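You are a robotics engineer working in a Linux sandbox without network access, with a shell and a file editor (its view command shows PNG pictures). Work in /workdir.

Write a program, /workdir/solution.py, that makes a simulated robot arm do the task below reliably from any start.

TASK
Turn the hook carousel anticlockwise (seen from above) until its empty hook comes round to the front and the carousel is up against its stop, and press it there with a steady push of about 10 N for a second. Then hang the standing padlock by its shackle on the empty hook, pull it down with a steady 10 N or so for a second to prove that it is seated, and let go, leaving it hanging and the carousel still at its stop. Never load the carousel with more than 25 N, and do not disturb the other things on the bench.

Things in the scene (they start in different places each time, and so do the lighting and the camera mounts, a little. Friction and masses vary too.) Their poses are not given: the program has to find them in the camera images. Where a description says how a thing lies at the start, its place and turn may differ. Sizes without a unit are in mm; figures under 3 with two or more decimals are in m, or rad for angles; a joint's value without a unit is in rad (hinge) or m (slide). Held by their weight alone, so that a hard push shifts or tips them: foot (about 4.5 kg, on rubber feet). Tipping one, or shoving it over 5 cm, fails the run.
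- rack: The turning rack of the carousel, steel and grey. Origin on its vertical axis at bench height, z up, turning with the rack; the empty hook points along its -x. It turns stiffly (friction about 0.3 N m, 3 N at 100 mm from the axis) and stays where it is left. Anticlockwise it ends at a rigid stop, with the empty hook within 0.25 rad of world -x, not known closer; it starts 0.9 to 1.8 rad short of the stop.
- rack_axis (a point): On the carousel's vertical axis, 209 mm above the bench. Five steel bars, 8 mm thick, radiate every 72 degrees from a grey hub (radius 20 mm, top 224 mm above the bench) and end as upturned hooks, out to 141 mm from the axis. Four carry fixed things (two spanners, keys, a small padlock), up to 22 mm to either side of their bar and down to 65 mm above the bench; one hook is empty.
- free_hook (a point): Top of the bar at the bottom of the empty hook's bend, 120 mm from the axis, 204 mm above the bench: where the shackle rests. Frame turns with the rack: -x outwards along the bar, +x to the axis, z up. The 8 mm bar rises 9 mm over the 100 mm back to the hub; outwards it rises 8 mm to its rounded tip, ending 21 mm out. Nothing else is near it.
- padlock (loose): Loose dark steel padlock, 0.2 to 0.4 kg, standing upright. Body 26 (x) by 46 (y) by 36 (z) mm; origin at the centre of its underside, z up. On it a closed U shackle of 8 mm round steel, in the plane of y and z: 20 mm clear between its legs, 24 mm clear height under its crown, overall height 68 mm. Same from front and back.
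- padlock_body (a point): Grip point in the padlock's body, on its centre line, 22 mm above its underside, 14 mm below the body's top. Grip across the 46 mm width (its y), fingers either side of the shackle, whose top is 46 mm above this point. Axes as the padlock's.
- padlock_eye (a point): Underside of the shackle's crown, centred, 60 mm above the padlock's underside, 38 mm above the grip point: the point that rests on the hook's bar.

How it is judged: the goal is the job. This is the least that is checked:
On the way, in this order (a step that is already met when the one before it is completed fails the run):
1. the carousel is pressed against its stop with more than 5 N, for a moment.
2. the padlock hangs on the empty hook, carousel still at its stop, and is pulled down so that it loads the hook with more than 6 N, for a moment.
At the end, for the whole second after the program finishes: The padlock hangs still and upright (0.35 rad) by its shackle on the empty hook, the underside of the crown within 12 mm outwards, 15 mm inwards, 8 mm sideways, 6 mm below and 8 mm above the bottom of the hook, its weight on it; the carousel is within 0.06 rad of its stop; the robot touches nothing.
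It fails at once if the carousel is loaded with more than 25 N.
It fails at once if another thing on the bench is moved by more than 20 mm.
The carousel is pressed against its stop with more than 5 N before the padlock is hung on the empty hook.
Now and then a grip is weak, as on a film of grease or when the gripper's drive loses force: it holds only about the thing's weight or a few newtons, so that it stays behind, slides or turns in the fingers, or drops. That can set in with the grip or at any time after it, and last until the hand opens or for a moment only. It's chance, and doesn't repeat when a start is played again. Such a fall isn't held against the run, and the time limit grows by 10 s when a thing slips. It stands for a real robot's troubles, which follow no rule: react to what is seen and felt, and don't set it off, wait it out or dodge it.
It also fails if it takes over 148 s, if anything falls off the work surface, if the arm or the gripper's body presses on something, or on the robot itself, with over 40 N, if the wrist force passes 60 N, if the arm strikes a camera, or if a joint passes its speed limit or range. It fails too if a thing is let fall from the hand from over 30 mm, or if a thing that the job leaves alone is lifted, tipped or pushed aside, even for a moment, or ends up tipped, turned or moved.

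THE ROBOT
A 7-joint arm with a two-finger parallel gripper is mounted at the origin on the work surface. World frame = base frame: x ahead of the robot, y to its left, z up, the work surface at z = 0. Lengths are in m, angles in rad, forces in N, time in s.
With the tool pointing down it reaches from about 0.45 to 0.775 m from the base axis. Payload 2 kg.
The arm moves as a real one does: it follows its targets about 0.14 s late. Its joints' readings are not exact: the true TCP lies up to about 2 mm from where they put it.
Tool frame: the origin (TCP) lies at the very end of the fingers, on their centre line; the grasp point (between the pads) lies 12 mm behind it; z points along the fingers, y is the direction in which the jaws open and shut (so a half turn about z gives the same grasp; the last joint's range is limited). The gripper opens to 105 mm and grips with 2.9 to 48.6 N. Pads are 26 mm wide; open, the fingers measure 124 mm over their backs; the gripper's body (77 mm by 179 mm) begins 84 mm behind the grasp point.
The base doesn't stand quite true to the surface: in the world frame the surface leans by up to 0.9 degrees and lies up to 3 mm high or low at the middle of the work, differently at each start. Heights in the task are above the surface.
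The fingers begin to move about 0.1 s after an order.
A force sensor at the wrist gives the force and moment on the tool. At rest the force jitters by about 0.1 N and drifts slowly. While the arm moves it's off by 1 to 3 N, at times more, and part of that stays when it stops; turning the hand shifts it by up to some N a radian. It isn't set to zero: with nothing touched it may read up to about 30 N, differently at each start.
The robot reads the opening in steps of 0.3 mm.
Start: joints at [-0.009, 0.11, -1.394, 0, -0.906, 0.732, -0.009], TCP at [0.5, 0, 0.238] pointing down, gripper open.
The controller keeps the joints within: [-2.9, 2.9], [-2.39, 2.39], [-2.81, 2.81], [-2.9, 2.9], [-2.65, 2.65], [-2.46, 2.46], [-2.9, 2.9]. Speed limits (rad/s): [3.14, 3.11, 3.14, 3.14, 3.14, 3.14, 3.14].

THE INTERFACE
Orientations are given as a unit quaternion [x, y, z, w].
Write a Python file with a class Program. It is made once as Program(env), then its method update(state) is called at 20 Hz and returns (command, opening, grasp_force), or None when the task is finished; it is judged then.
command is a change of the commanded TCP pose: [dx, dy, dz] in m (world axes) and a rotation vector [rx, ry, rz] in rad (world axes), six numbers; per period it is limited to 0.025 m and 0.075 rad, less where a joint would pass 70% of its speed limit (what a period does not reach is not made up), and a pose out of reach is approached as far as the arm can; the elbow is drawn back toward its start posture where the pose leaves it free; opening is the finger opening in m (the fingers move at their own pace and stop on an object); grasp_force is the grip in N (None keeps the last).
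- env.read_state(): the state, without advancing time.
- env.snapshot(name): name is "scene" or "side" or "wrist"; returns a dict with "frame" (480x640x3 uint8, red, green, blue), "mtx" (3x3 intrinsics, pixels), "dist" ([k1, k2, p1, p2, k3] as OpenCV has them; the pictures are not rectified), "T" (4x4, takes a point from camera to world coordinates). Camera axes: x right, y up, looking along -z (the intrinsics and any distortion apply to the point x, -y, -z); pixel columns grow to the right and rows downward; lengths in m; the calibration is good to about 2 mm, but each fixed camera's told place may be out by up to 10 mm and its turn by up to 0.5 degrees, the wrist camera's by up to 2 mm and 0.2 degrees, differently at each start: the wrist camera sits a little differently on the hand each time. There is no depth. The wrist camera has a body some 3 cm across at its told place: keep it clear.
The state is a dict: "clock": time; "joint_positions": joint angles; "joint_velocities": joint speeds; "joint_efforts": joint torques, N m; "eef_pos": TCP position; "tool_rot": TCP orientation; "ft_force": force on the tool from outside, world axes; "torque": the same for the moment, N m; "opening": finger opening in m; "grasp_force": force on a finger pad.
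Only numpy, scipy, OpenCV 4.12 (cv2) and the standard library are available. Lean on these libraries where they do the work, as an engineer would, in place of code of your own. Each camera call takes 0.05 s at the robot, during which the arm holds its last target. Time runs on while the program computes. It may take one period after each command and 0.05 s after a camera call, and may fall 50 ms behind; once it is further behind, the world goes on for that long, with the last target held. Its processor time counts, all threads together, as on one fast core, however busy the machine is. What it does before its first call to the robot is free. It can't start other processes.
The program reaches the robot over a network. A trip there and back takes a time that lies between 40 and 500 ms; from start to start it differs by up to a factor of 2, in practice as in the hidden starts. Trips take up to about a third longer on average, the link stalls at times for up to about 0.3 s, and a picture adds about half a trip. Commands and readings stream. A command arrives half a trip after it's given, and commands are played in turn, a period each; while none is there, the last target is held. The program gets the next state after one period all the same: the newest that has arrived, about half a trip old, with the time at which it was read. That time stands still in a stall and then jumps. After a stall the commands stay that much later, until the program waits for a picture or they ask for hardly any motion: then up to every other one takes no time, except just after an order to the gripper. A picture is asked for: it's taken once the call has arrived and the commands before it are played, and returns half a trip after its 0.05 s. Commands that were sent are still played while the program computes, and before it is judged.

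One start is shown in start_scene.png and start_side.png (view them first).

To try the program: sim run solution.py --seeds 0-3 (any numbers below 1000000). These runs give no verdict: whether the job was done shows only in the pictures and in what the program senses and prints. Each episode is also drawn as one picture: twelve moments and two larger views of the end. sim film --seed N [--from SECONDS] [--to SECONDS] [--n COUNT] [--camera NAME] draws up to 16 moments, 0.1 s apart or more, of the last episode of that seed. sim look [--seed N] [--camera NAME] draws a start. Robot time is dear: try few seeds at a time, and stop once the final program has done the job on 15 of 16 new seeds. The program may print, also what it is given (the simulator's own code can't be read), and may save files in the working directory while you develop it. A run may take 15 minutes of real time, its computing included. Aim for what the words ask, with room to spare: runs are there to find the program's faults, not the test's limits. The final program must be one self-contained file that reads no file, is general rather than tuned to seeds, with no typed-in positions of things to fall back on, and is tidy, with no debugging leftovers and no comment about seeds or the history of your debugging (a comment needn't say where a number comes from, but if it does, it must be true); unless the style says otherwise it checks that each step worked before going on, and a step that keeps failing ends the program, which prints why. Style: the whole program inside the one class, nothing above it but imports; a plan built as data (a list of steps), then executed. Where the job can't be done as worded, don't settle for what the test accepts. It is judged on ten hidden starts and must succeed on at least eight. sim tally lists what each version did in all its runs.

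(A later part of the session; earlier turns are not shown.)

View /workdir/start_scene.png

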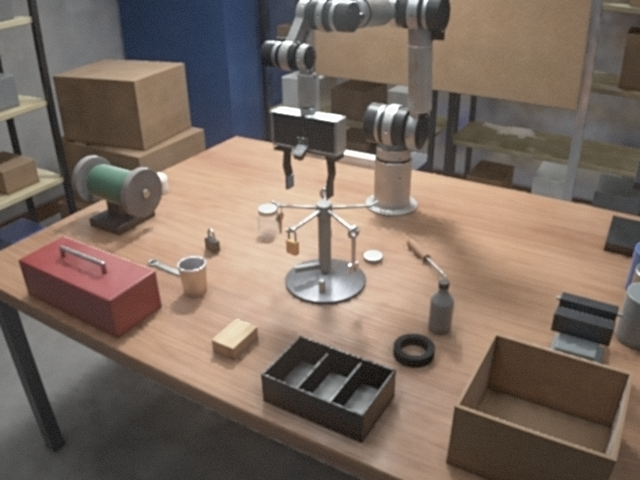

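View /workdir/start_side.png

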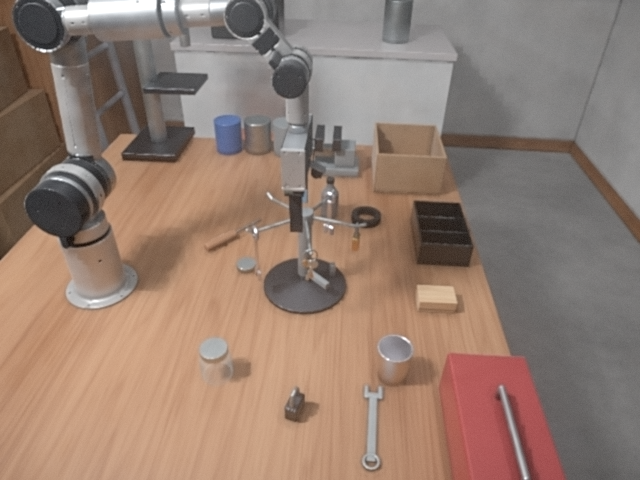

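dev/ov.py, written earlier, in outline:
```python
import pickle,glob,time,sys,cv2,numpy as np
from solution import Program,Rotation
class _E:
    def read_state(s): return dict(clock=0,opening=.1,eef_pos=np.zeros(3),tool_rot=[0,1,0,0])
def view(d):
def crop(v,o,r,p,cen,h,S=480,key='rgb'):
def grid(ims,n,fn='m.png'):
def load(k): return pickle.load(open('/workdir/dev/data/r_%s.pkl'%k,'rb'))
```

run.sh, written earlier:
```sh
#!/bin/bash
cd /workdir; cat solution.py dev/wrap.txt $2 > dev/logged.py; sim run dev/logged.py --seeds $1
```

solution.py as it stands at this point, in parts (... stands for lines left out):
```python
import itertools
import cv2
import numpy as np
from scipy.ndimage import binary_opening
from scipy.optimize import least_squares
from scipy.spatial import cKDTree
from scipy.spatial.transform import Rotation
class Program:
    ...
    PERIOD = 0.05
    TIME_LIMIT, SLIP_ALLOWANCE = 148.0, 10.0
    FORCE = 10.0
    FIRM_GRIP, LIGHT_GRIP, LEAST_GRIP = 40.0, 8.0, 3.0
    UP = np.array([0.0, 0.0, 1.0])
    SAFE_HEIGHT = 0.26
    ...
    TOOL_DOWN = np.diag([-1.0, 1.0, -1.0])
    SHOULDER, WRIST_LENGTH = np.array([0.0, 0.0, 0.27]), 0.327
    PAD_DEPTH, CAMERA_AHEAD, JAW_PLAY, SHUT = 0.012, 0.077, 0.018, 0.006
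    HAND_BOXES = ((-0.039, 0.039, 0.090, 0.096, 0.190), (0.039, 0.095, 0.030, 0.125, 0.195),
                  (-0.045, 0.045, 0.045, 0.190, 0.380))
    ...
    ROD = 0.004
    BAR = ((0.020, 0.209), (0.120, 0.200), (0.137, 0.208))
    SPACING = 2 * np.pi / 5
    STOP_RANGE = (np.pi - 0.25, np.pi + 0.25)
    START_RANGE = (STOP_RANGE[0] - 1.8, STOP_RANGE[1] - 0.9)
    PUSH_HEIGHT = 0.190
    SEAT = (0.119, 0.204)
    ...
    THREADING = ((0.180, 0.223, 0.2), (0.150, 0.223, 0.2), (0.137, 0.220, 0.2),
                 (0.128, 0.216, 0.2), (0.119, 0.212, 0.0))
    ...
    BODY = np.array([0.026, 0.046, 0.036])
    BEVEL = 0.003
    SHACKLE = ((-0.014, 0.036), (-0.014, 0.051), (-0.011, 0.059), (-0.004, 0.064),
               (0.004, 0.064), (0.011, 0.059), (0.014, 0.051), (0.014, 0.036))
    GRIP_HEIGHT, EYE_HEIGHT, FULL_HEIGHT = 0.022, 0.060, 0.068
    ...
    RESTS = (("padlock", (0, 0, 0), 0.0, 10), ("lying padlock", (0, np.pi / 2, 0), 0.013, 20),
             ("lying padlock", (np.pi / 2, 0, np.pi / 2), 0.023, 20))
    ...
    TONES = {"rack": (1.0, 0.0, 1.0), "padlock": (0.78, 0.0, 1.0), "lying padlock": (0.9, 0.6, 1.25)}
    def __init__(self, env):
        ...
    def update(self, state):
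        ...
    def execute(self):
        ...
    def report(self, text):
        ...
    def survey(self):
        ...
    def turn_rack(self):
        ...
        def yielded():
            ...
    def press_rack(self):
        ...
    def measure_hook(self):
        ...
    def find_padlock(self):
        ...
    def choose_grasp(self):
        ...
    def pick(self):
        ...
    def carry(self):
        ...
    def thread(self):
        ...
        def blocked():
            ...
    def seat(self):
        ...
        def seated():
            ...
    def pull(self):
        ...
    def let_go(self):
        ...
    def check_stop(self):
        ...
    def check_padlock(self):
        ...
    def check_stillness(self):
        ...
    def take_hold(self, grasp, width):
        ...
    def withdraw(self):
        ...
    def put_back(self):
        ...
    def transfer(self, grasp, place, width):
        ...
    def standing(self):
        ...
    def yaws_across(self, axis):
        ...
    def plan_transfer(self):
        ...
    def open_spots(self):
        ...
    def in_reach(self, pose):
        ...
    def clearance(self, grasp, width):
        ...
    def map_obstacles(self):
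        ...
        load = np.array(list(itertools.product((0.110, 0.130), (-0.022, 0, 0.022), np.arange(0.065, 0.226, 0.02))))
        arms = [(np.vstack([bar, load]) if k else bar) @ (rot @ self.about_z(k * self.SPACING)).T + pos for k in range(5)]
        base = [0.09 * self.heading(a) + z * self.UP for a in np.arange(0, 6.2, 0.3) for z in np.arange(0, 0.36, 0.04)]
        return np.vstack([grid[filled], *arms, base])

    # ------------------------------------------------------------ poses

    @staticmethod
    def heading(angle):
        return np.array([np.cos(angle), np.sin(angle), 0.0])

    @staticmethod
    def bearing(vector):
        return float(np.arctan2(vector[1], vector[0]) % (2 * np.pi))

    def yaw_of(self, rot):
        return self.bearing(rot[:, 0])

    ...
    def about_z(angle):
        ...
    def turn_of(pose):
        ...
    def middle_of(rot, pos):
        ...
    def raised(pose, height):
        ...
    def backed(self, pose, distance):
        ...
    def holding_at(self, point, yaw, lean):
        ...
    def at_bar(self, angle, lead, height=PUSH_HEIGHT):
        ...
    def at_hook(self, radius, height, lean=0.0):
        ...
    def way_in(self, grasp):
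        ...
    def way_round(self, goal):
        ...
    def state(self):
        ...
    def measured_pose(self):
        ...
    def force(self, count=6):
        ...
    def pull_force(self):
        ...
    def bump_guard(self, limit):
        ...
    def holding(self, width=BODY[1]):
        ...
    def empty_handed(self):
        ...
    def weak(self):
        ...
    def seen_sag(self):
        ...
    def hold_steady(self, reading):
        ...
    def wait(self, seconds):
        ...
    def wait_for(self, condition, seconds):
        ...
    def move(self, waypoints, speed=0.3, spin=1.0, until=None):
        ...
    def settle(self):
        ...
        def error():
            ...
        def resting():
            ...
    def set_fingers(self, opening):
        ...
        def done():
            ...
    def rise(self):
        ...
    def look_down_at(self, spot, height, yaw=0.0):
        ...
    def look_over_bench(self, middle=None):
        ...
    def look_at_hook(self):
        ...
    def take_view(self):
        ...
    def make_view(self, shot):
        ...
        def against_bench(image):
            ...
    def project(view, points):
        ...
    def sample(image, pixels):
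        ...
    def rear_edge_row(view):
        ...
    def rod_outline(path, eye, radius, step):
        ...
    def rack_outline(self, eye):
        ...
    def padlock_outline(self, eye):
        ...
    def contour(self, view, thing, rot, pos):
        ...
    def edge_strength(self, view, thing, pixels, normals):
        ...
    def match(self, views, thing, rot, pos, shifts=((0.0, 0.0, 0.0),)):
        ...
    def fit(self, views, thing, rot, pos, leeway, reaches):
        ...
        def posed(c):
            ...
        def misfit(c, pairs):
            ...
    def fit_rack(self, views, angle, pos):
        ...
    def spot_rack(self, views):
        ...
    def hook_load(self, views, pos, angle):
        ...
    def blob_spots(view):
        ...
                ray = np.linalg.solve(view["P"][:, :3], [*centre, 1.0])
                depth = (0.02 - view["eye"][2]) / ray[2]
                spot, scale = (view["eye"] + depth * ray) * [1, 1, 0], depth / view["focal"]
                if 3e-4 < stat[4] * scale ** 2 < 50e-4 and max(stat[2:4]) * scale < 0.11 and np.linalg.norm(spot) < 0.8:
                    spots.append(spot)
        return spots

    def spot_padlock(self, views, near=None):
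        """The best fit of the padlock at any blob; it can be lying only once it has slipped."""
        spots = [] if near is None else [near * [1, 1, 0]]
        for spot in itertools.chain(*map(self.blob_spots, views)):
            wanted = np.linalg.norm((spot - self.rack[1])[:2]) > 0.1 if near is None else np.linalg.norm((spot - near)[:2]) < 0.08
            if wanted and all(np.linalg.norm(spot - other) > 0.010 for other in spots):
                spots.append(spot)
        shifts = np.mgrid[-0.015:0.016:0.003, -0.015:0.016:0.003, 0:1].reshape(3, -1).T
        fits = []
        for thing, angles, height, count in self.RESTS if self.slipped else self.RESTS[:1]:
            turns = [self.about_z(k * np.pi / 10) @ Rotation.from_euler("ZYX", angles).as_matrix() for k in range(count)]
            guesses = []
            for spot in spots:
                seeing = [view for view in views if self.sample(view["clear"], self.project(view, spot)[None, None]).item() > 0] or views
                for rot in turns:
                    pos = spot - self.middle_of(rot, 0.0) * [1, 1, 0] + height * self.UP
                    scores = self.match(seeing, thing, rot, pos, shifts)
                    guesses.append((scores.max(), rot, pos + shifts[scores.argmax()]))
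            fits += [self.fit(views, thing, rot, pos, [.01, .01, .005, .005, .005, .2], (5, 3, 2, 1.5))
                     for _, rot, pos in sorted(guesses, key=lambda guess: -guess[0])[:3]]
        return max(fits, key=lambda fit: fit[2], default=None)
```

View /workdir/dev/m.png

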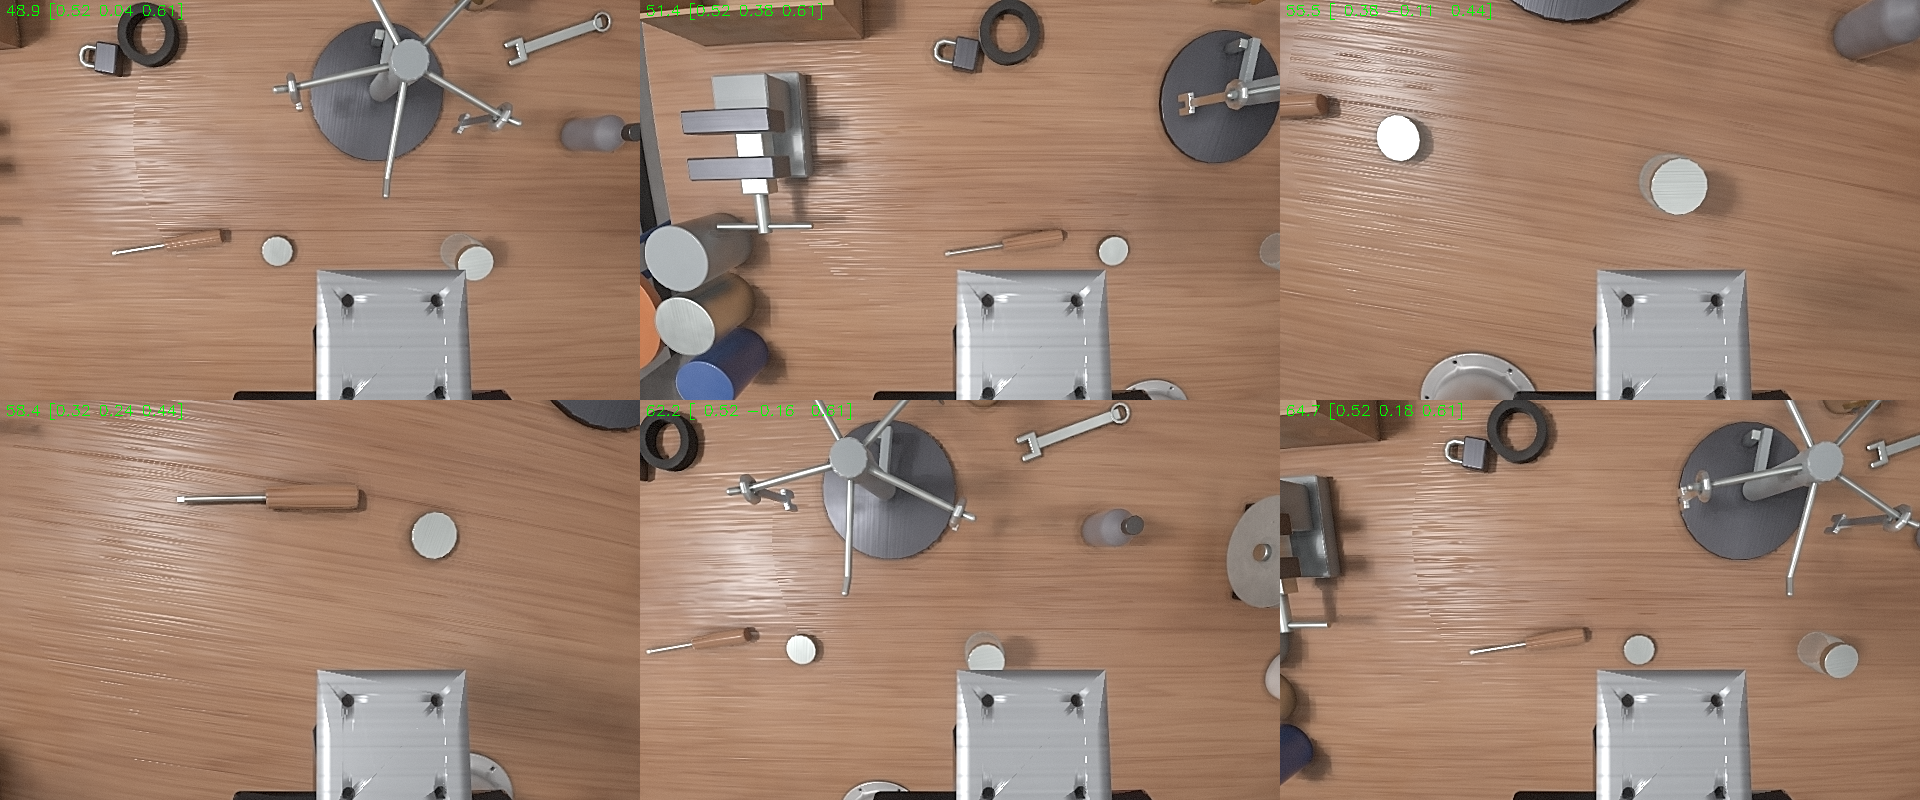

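```bash
cd /workdir/dev; cat > t18.py <<'E'
from ov import *
sh,log,notes=load(122040)
fs=[(d,s) for t,d,s in sh if t=='find padlock']
for i,px in ((2,(105,58)),(3,(323,53))):
    d=fs[i][0]; v=view(d)
    u=cv2.undistortPoints(np.array([[px]],float),d['mtx'],d['dist'],P=d['mtx'])[0,0]
    ray=np.linalg.solve(v['P'][:,:3],[*u,1.]); dep=(0.02-v['eye'][2])/ray[2]; p=v['eye']+dep*ray
    print(p,np.linalg.norm(p[:2]), np.round(V.blob_spots(v),3).tolist())
print(note(notes,'pick')[3])
E
python3 t18.py; python3 plot.py data/r_111627.pkl 100 122
```

View /workdir/dev/p.png

```text
[0.6603 0.3722 0.02  ] 0.7579720652728232 [[0.55, -0.404, 0.0], [0.56, -0.186, 0.0], [0.353, 0.111, 0.0], [0.335, -0.246, 0.0], [0.682, -0.024, 0.0], [0.608, -0.122, 0.0]]
[0.6629 0.3722 0.02  ] 0.7602475744848517 [[0.363, 0.113, 0.0], [0.685, -0.046, 0.0], [0.532, -0.105, 0.0]]
(array([[-0.2157, -0.9765,  0.0004],
       [ 0.9765, -0.2157, -0.001 ],
       [ 0.001 ,  0.0002,  1.    ]]), array([0.5872, 0.3497, 0.0033]))
```

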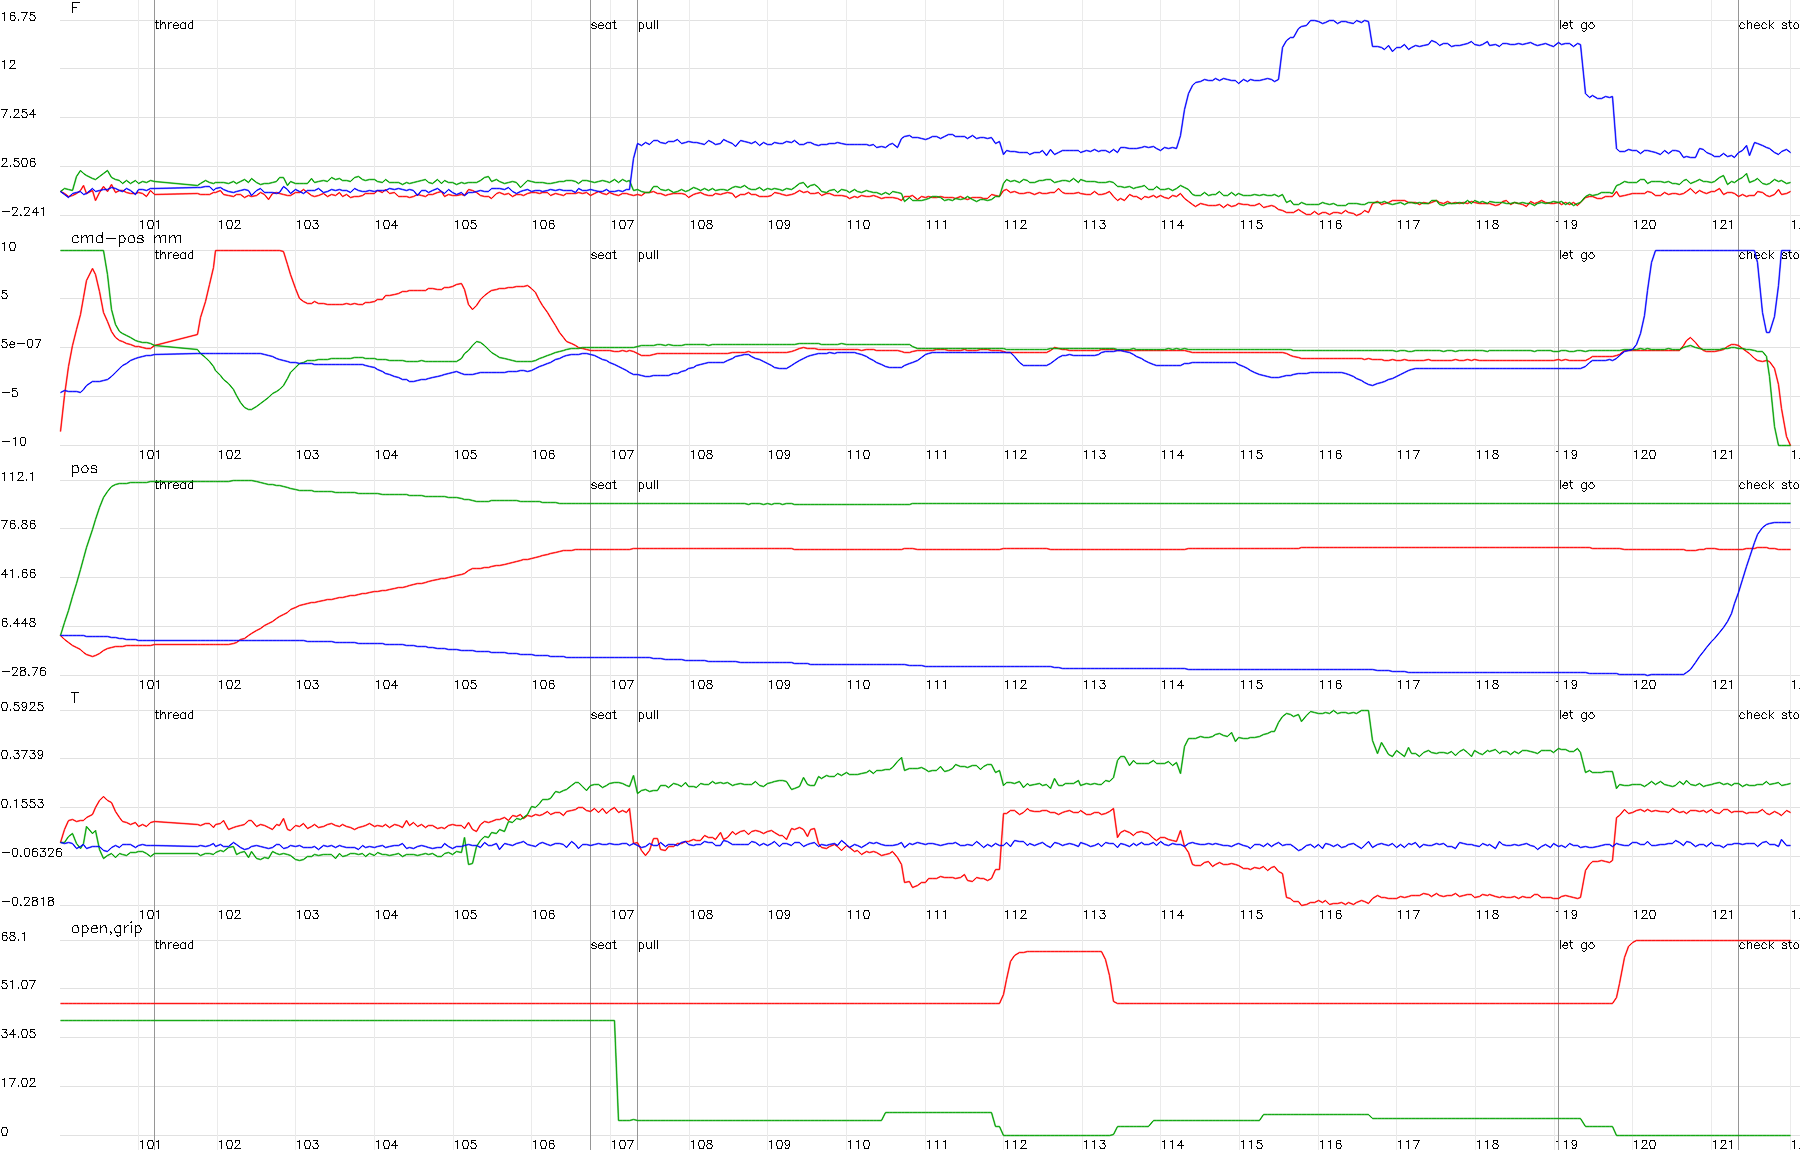

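```bash
cd /workdir; cp solution.py dev/old/solution_before_split.py; python3 - <<'E'
s=open('solution.py').read()
old=s[s.index("    @staticmethod\n    def blob_spots(view):"):s.index("    def spot_padlock(")]
new='''    def blob_spots(self, view):
        """Where on the bench the dark or grey blobs of about the padlock's size are."""
        dark = view["light"] < 0.62
        masks = [cv2.morphologyEx((mask * view["clear"]).astype(np.uint8), cv2.MORPH_CLOSE, np.ones((3, 3), np.uint8))
                 for mask in (dark | (view["wood"] < 0.4), dark)]
        masks = [cv2.morphologyEx(mask, cv2.MORPH_OPEN, np.ones((4, 4), np.uint8)) for mask in masks]
        scale = (view["eye"][2] - 0.02) / view["focal"]
        blobs = []
        for mask in masks:
            _, _, stats, centres = cv2.connectedComponentsWithStats(mask)
            blobs += [centre for stat, centre in zip(stats[1:], centres[1:])
                      if 3e-4 < stat[4] * scale ** 2 < 50e-4 and max(stat[2:4]) * scale < 0.11]
        if self.slipped:  # it may have come to rest against something: try the thick parts of any blob
            depth = cv2.GaussianBlur(cv2.distanceTransform(masks[0], cv2.DIST_L2, 5), (0, 0), 1.5) * scale
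            peaks = (depth == cv2.dilate(depth, np.ones((15, 15)))) & (depth > 0.011) & (depth < 0.028)
            blobs += list(cv2.connectedComponentsWithStats(peaks.astype(np.uint8))[3][1:])
        rays = [np.linalg.solve(view["P"][:, :3], [*blob, 1.0]) for blob in blobs]
        spots = [(view["eye"] + (0.02 - view["eye"][2]) / ray[2] * ray) * [1, 1, 0] for ray in rays]
        return [spot for spot in spots if np.linalg.norm(spot) < 0.8]

'''
open('solution.py','w').write(s.replace(old,new))
E
cd dev; cat > t18.py <<'E'
from ov import *
import glob
V.slipped=True
for k in (122040,163340,111627):
    sh,log,notes=load(k)
    V.rack=note(notes,'find padlock')[2]
    fs=[(d,s) for t,d,s in sh if t=='find padlock']
    for i in range(2,len(fs)-1,2):
        vs=[view(d) for d,s in fs[i:i+2]]
        if vs[0]['eye'][2]<.55: continue
        t=time.process_time(); f=V.spot_padlock(vs); 
        print(k,i,[len(V.blob_spots(v)) for v in vs],f[1],f[0][2].round(1),round(f[2],2),round(time.process_time()-t,2))
E
python3 t18.py
```

```text
122040 2 [14, 10] [ 0.5739 -0.2656  0.0236] [-0.  1. -0.] 0.51 2.74
122040 6 [19, 18] [0.3703 0.1104 0.0139] [-1. -0. -0.] 0.47 3.82
122040 10 [17, 16] [0.3679 0.1077 0.0174] [-1. -0. -0.] 0.39 3.45
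122040 12 [18, 17] [0.37   0.1094 0.0143] [-1. -0. -0.] 0.47 6.39
163340 2 [16, 19] [0.3981 0.0086 0.0192] [-1. -0.  0.] 0.61 4.08
111627 2 [13, 14] [ 0.3541 -0.1599  0.013 ] [-1. -0.  0.] 0.65 2.1
```

```bash
cd /workdir/dev; cat > t19.py <<'E'
from ov import *
V.slipped=True
sh,log,notes=load(122040)
V.rack=note(notes,'find padlock')[2]
fs=[(d,s) for t,d,s in sh if t=='find padlock']
vs=[view(d) for d,s in fs[2:4]]
for v in vs: print(np.round(V.blob_spots(v),3).tolist())
f=V.spot_padlock(vs,near=np.array([.661,.372,0]));print(f)
g=V.spot_padlock(vs)
ims=[]
for v in vs:
    ims.append(crop(v,'lying padlock',f[0],f[1],f[1],50))
    v['t']=v['tones']['lying padlock']; ims.append(crop(v,'lying padlock',f[0],f[1],f[1],50,key='t'))
    v['m']=((v['light']<.62)|(v['wood']<.4)).astype(np.float32); ims.append(crop(v,'lying padlock',f[0],f[1],f[1],50,key='m'))
    ims.append(crop(v,'lying padlock',g[0],g[1],g[1],50))
grid(ims,4)
E
python3 t19.py
```

View /workdir/dev/m.png

```text
[[0.55, -0.404, 0.0], [0.56, -0.186, 0.0], [0.353, 0.111, 0.0], [0.335, -0.246, 0.0], [0.682, -0.024, 0.0], [0.608, -0.122, 0.0], [0.701, 0.328, 0.0], [0.674, 0.261, 0.0], [0.674, -0.266, 0.0], [0.672, 0.333, 0.0], [0.657, 0.355, 0.0], [0.57, -0.241, 0.0], [0.549, -0.422, 0.0], [0.352, 0.114, 0.0]]
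[[0.363, 0.113, 0.0], [0.685, -0.046, 0.0], [0.532, -0.105, 0.0], [0.71, 0.271, 0.0], [0.705, 0.332, 0.0], [0.688, 0.263, 0.0], [0.673, 0.337, 0.0], [0.659, 0.362, 0.0], [0.612, -0.084, 0.0], [0.589, 0.046, 0.0]]
(array([[ 0.001 , -0.9854,  0.1701],
       [ 0.0002,  0.1701,  0.9854],
       [-1.    , -0.0009,  0.0004]]), array([0.6583, 0.3507, 0.0153]), 0.5921388870927116)
```

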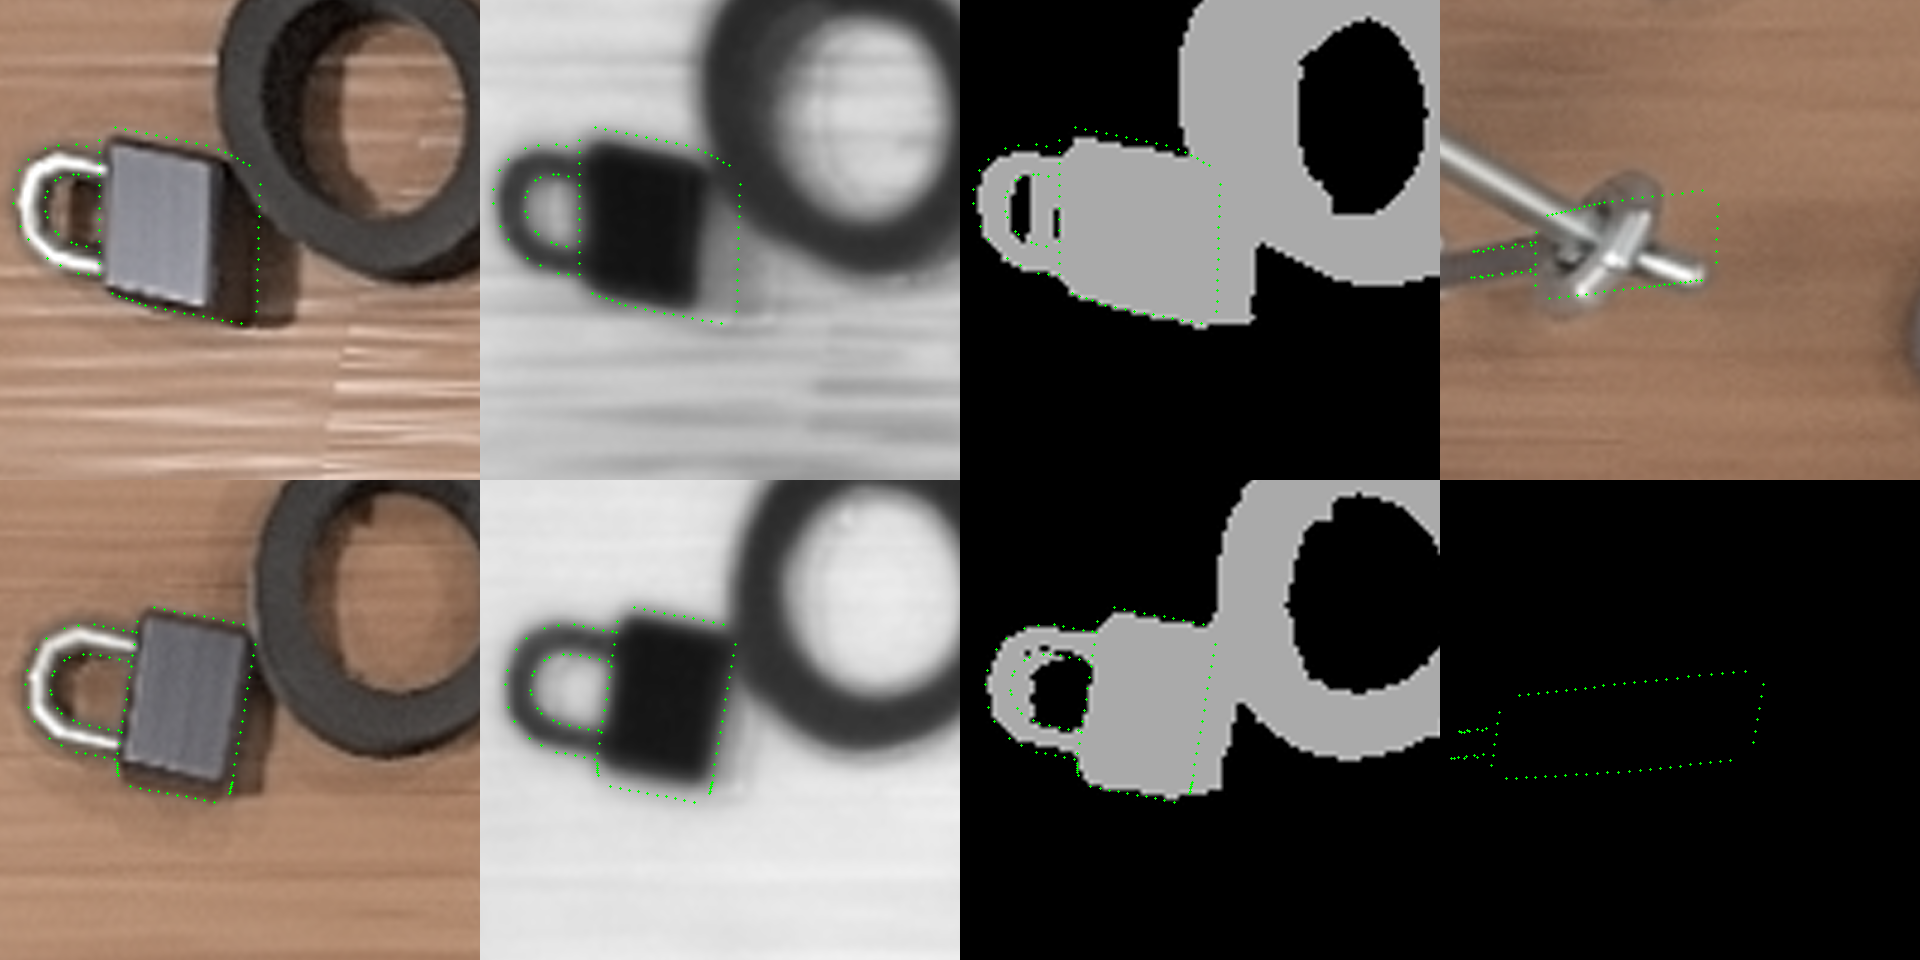

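```bash
cd /workdir; python3 - <<'E'
s=open('solution.py').read()
old=s[s.index("    def blob_spots(self, view):"):]
new='''    def blob_spots(self, view):
        """Where on the bench the dark or grey blobs of about the padlock's size are."""
        dark, scale = view["light"] < 0.62, (view["eye"][2] - 0.02) / view["focal"]
        blobs = []
        for mask in (dark | (view["wood"] < 0.4), dark):
            mask = cv2.morphologyEx((mask * view["clear"]).astype(np.uint8), cv2.MORPH_CLOSE, np.ones((3, 3), np.uint8))
            _, _, stats, centres = cv2.connectedComponentsWithStats(cv2.morphologyEx(mask, cv2.MORPH_OPEN, np.ones((4, 4), np.uint8)))
            blobs += [centre for stat, centre in zip(stats[1:], centres[1:])
                      if 3e-4 < stat[4] * scale ** 2 < 50e-4 and max(stat[2:4]) * scale < 0.11]
        if self.slipped:  # it may have come to rest against something: try the thick parts of any blob
            mask = ((view["tones"]["lying padlock"] < 0.5) * view["clear"]).astype(np.uint8)
            depth = cv2.GaussianBlur(cv2.distanceTransform(mask, cv2.DIST_L2, 5), (0, 0), 1.5) * scale
            peaks = (depth == cv2.dilate(depth, np.ones((15, 15)))) & (depth > 0.011) & (depth < 0.028)
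            blobs += list(cv2.connectedComponentsWithStats(peaks.astype(np.uint8))[3][1:])
        rays = [np.linalg.solve(view["P"][:, :3], [*blob, 1.0]) for blob in blobs]
        spots = [(view["eye"] + (0.02 - view["eye"][2]) / ray[2] * ray) * [1, 1, 0] for ray in rays]
        return [spot for spot in spots if np.linalg.norm(spot) < 0.8]

    def spot_padlock(self, views, near=None):
        """The best fit of the padlock at any blob; it can be lying only once it has slipped."""
        spots = [] if near is None else [near * [1, 1, 0]]
        for spot in itertools.chain(*map(self.blob_spots, views)):
            wanted = np.linalg.norm((spot - self.rack[1])[:2]) > 0.1 if near is None else np.linalg.norm((spot - near)[:2]) < 0.08
            if wanted and all(np.linalg.norm(spot - other) > 0.010 for other in spots):
                spots.append(spot)
        shifts = np.mgrid[-0.015:0.016:0.003, -0.015:0.016:0.003, 0:1].reshape(3, -1).T
        fits = []
        for thing, angles, height, count in self.RESTS if self.slipped else self.RESTS[:1]:
            turns = [self.about_z(k * np.pi / 10) @ Rotation.from_euler("ZYX", angles).as_matrix() for k in range(count)]
            guesses = []
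            for spot in spots:
                seeing = [view for view in views if self.sample(view["clear"], self.project(view, spot)[None, None]).item() > 0] or views
                tried = []
                for rot in turns:
                    pos = spot - self.middle_of(rot, 0.0) * [1, 1, 0] + height * self.UP
                    scores = self.match(seeing, thing, rot, pos, shifts)
                    tried.append((scores.max(), rot, pos + shifts[scores.argmax()]))
                guesses += tried if near is not None else [max(tried, key=lambda guess: guess[0])]
            fits += [self.fit(views, thing, rot, pos, [.01, .01, .005, .005, .005, .2], (5, 3, 2, 1.5))
                     for _, rot, pos in sorted(guesses, key=lambda guess: -guess[0])[:4]]
        return max(fits, key=lambda fit: fit[2], default=None)
'''
open('solution.py','w').write(s.replace(old,new))
E
cd dev; python3 t18.py; cat t15.py t17.py; ls data old | head -80
```

```text
122040 2 [11, 6] [0.657  0.3508 0.0155] [-1. -0.  0.] 0.59 1.88
122040 6 [15, 14] [ 0.6688  0.3669 -0.0255] [-1. -0.  0.] 0.71 2.95
122040 10 [17, 14] [0.6658 0.3524 0.0094] [-1. -0.  0.] 0.49 3.38
122040 12 [15, 14] [ 0.6701  0.3684 -0.0298] [-1. -0.  0.] 0.71 3.27
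163340 2 [15, 19] [0.3978 0.0079 0.0191] [-1. -0.  0.] 0.61 5.3
111627 2 [14, 13] [ 0.3541 -0.1599  0.013 ] [-1. -0.  0.] 0.65 2.35
from ov import *
ims=[]; V.slipped=True
for k,sets in ((111627,[(2,4,None),(4,6,[.345,-.15,0])]),(163340,[(2,4,None),(6,8,[.37,.015,0]),(8,10,[.49,.384,0])]),(380532,[(2,4,None),(4,6,[.366,-.09,0]),(6,8,[.38,-.44,0])])):
    sh,log,notes=pickle.load(open('old/drop_%d.pkl'%k,'rb')); V.rack=note(notes,'pick')[2]
    F=[d for t,d,s in sh if t=='find padlock']
    for a,b,near in sets:
        vs=[view(d) for d in F[a:b]]; t=time.process_time()
        R,p,s=V.spot_padlock(vs,None if near is None else np.array(near)); print(k,a,p,R[2].round(1),round(s,2),time.process_time()-t)
        ims+=[crop(v,'padlock',R,p,V.middle_of(R,p),36 if near else 28,450) for v in vs]
grid(ims,4)
from ov import *
from multiprocessing import Pool
np.set_printoptions(precision=2,linewidth=200)
V.SHACKLE=((-0.014,0.036),(-0.014,0.051),(-0.011,0.059),(-0.004,0.064),(0.004,0.064),(0.011,0.059),(0.014,0.051),(0.014,0.036))
C=[]
for k,sets in ((111627,[(2,4,[.345,-.16],0),(4,6,[.335,-.185],1)]),(163340,[(2,4,[.37,.015],0),(6,8,[.37,.015],1),(8,10,[.47,.40],1)]),(380532,[(2,4,[.345,-.09],0),(4,6,[.345,-.09],1),(6,8,[.36,-.46],1)])):
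    sh,log,notes=pickle.load(open('old/drop_%d.pkl'%k,'rb')); F=[d for t,d,s in sh if t=='find padlock']
    for a,b,p,cl in sets: C.append((F[a:b],note(notes,'pick')[2],np.r_[p,0],1,cl))
for k in (111627,122040,136187,380532,9841,314370):
    sh,log,notes=pickle.load(open('old/r_%d.pkl'%k,'rb')); g=lambda tag:[d for t,d,s in sh if t==tag]; p=note(notes,'pick')[3][1]; r=note(notes,'pick')[2]
    C.append((g('survey')[:2]+g('measure hook')[:2],r,p,0,0)); C.append((g('find padlock')[4:6] if k==122040 else g('find padlock')[:2],r,p,0,1))
RS=V.RESTS; BS=V.blob_spots
def job(a):
    (K,e,sat),(F,rack,p,cls,close)=a; V.rack=rack; V.slipped=True
    vs=[view(d) for d in F]
    V.blob_spots=BS; out=[]
    for i in range(3): V.RESTS=RS[i:i+1]; out.append(V.spot_padlock(vs,p)[2])
    fs=0
    if not close:
        V.RESTS=RS; V.blob_spots=lambda v:[x for x in BS(v) if np.linalg.norm((x-p)[:2])>.06]; fs=V.spot_padlock(vs)[2]
    return out[cls],max(out[:cls]+out[cls+1:]),fs
with Pool(4) as P:
  for var in ((0,0,0),):
    o=np.array(P.map(job,[(var,c) for c in C])); print(var); print(o.T)
data:
p1_17992185781.pkl
p1_17992185785.pkl
p2_111844.pkl
p2_136187.pkl
p2_163340.pkl
p2_253618.pkl
p2_254705.pkl
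p2_9841.pkl
p3_253618.pkl
p4_253618.pkl
r_111627.pkl
r_122040.pkl
r_136187.pkl
r_163340.pkl
r_198780.pkl
r_253618.pkl
r_278924.pkl
r_314370.pkl
r_380532.pkl
r_637936.pkl
r_9841.pkl

old:
drop_111627.pkl
drop_163340.pkl
drop_380532.pkl
r_111627.pkl
r_122040.pkl
r_136187.pkl
r_163340.pkl
r_198780.pkl
r_253618.pkl
r_278924.pkl
r_314370.pkl
r_380532.pkl
r_637936.pkl
r_9841.pkl
solution_before_split.py
```

```bash
cd /workdir; (cat dev/hack.txt; echo "_MODES={122040:('carry',20,'drop')}") > dev/h2.txt; tail -1 dev/h.txt; dev/run.sh 13 dev/h.txt
```

```text
_MODES={637936:('slide',.018,0),122040:('carry',20,'drop'),111627:('carry',30,'drop'),163340:('thread',8,'drop')}
seed 13: ran (101.62 s, 9.9 s of it while the program computed)
  peaks (forces smoothed over 0.04 s; joint_speed as a share of its limit): {'wrist_N': 12.59, 'joint_speed': 0.39}
  printed:
    /workdir/dev/data/r_122040.pkl
       4.2 s  carousel at [ 0.607 -0.047  0.002], empty hook at 1.30 rad
      17.6 s  stop felt at 3.00 rad
      23.3 s  pressed against the stop with 10.0 N
      32.3 s  padlock standing at [0.587 0.349 0.004]
       INJECT ('carry', 20, 'drop') 43.9167 [ 0.568  0.306  0.176 -1.215  0.023  0.   ]
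      45.9 s  'carry': the padlock slipped; back to 'find padlock'
      58.5 s  'find padlock': the padlock is not clearly seen; back to 'find padlock'
      71.6 s  'find padlock': the padlock is not clearly seen; back to 'find padlock'
      85.4 s  'find padlock': the padlock is not clearly seen; back to 'find padlock'
      98.8 s  giving up, 'find padlock' keeps failing: the padlock is not clearly seen
seed 13 drawn, picture: /workdir/pics/film_34_13.png
1 run
```

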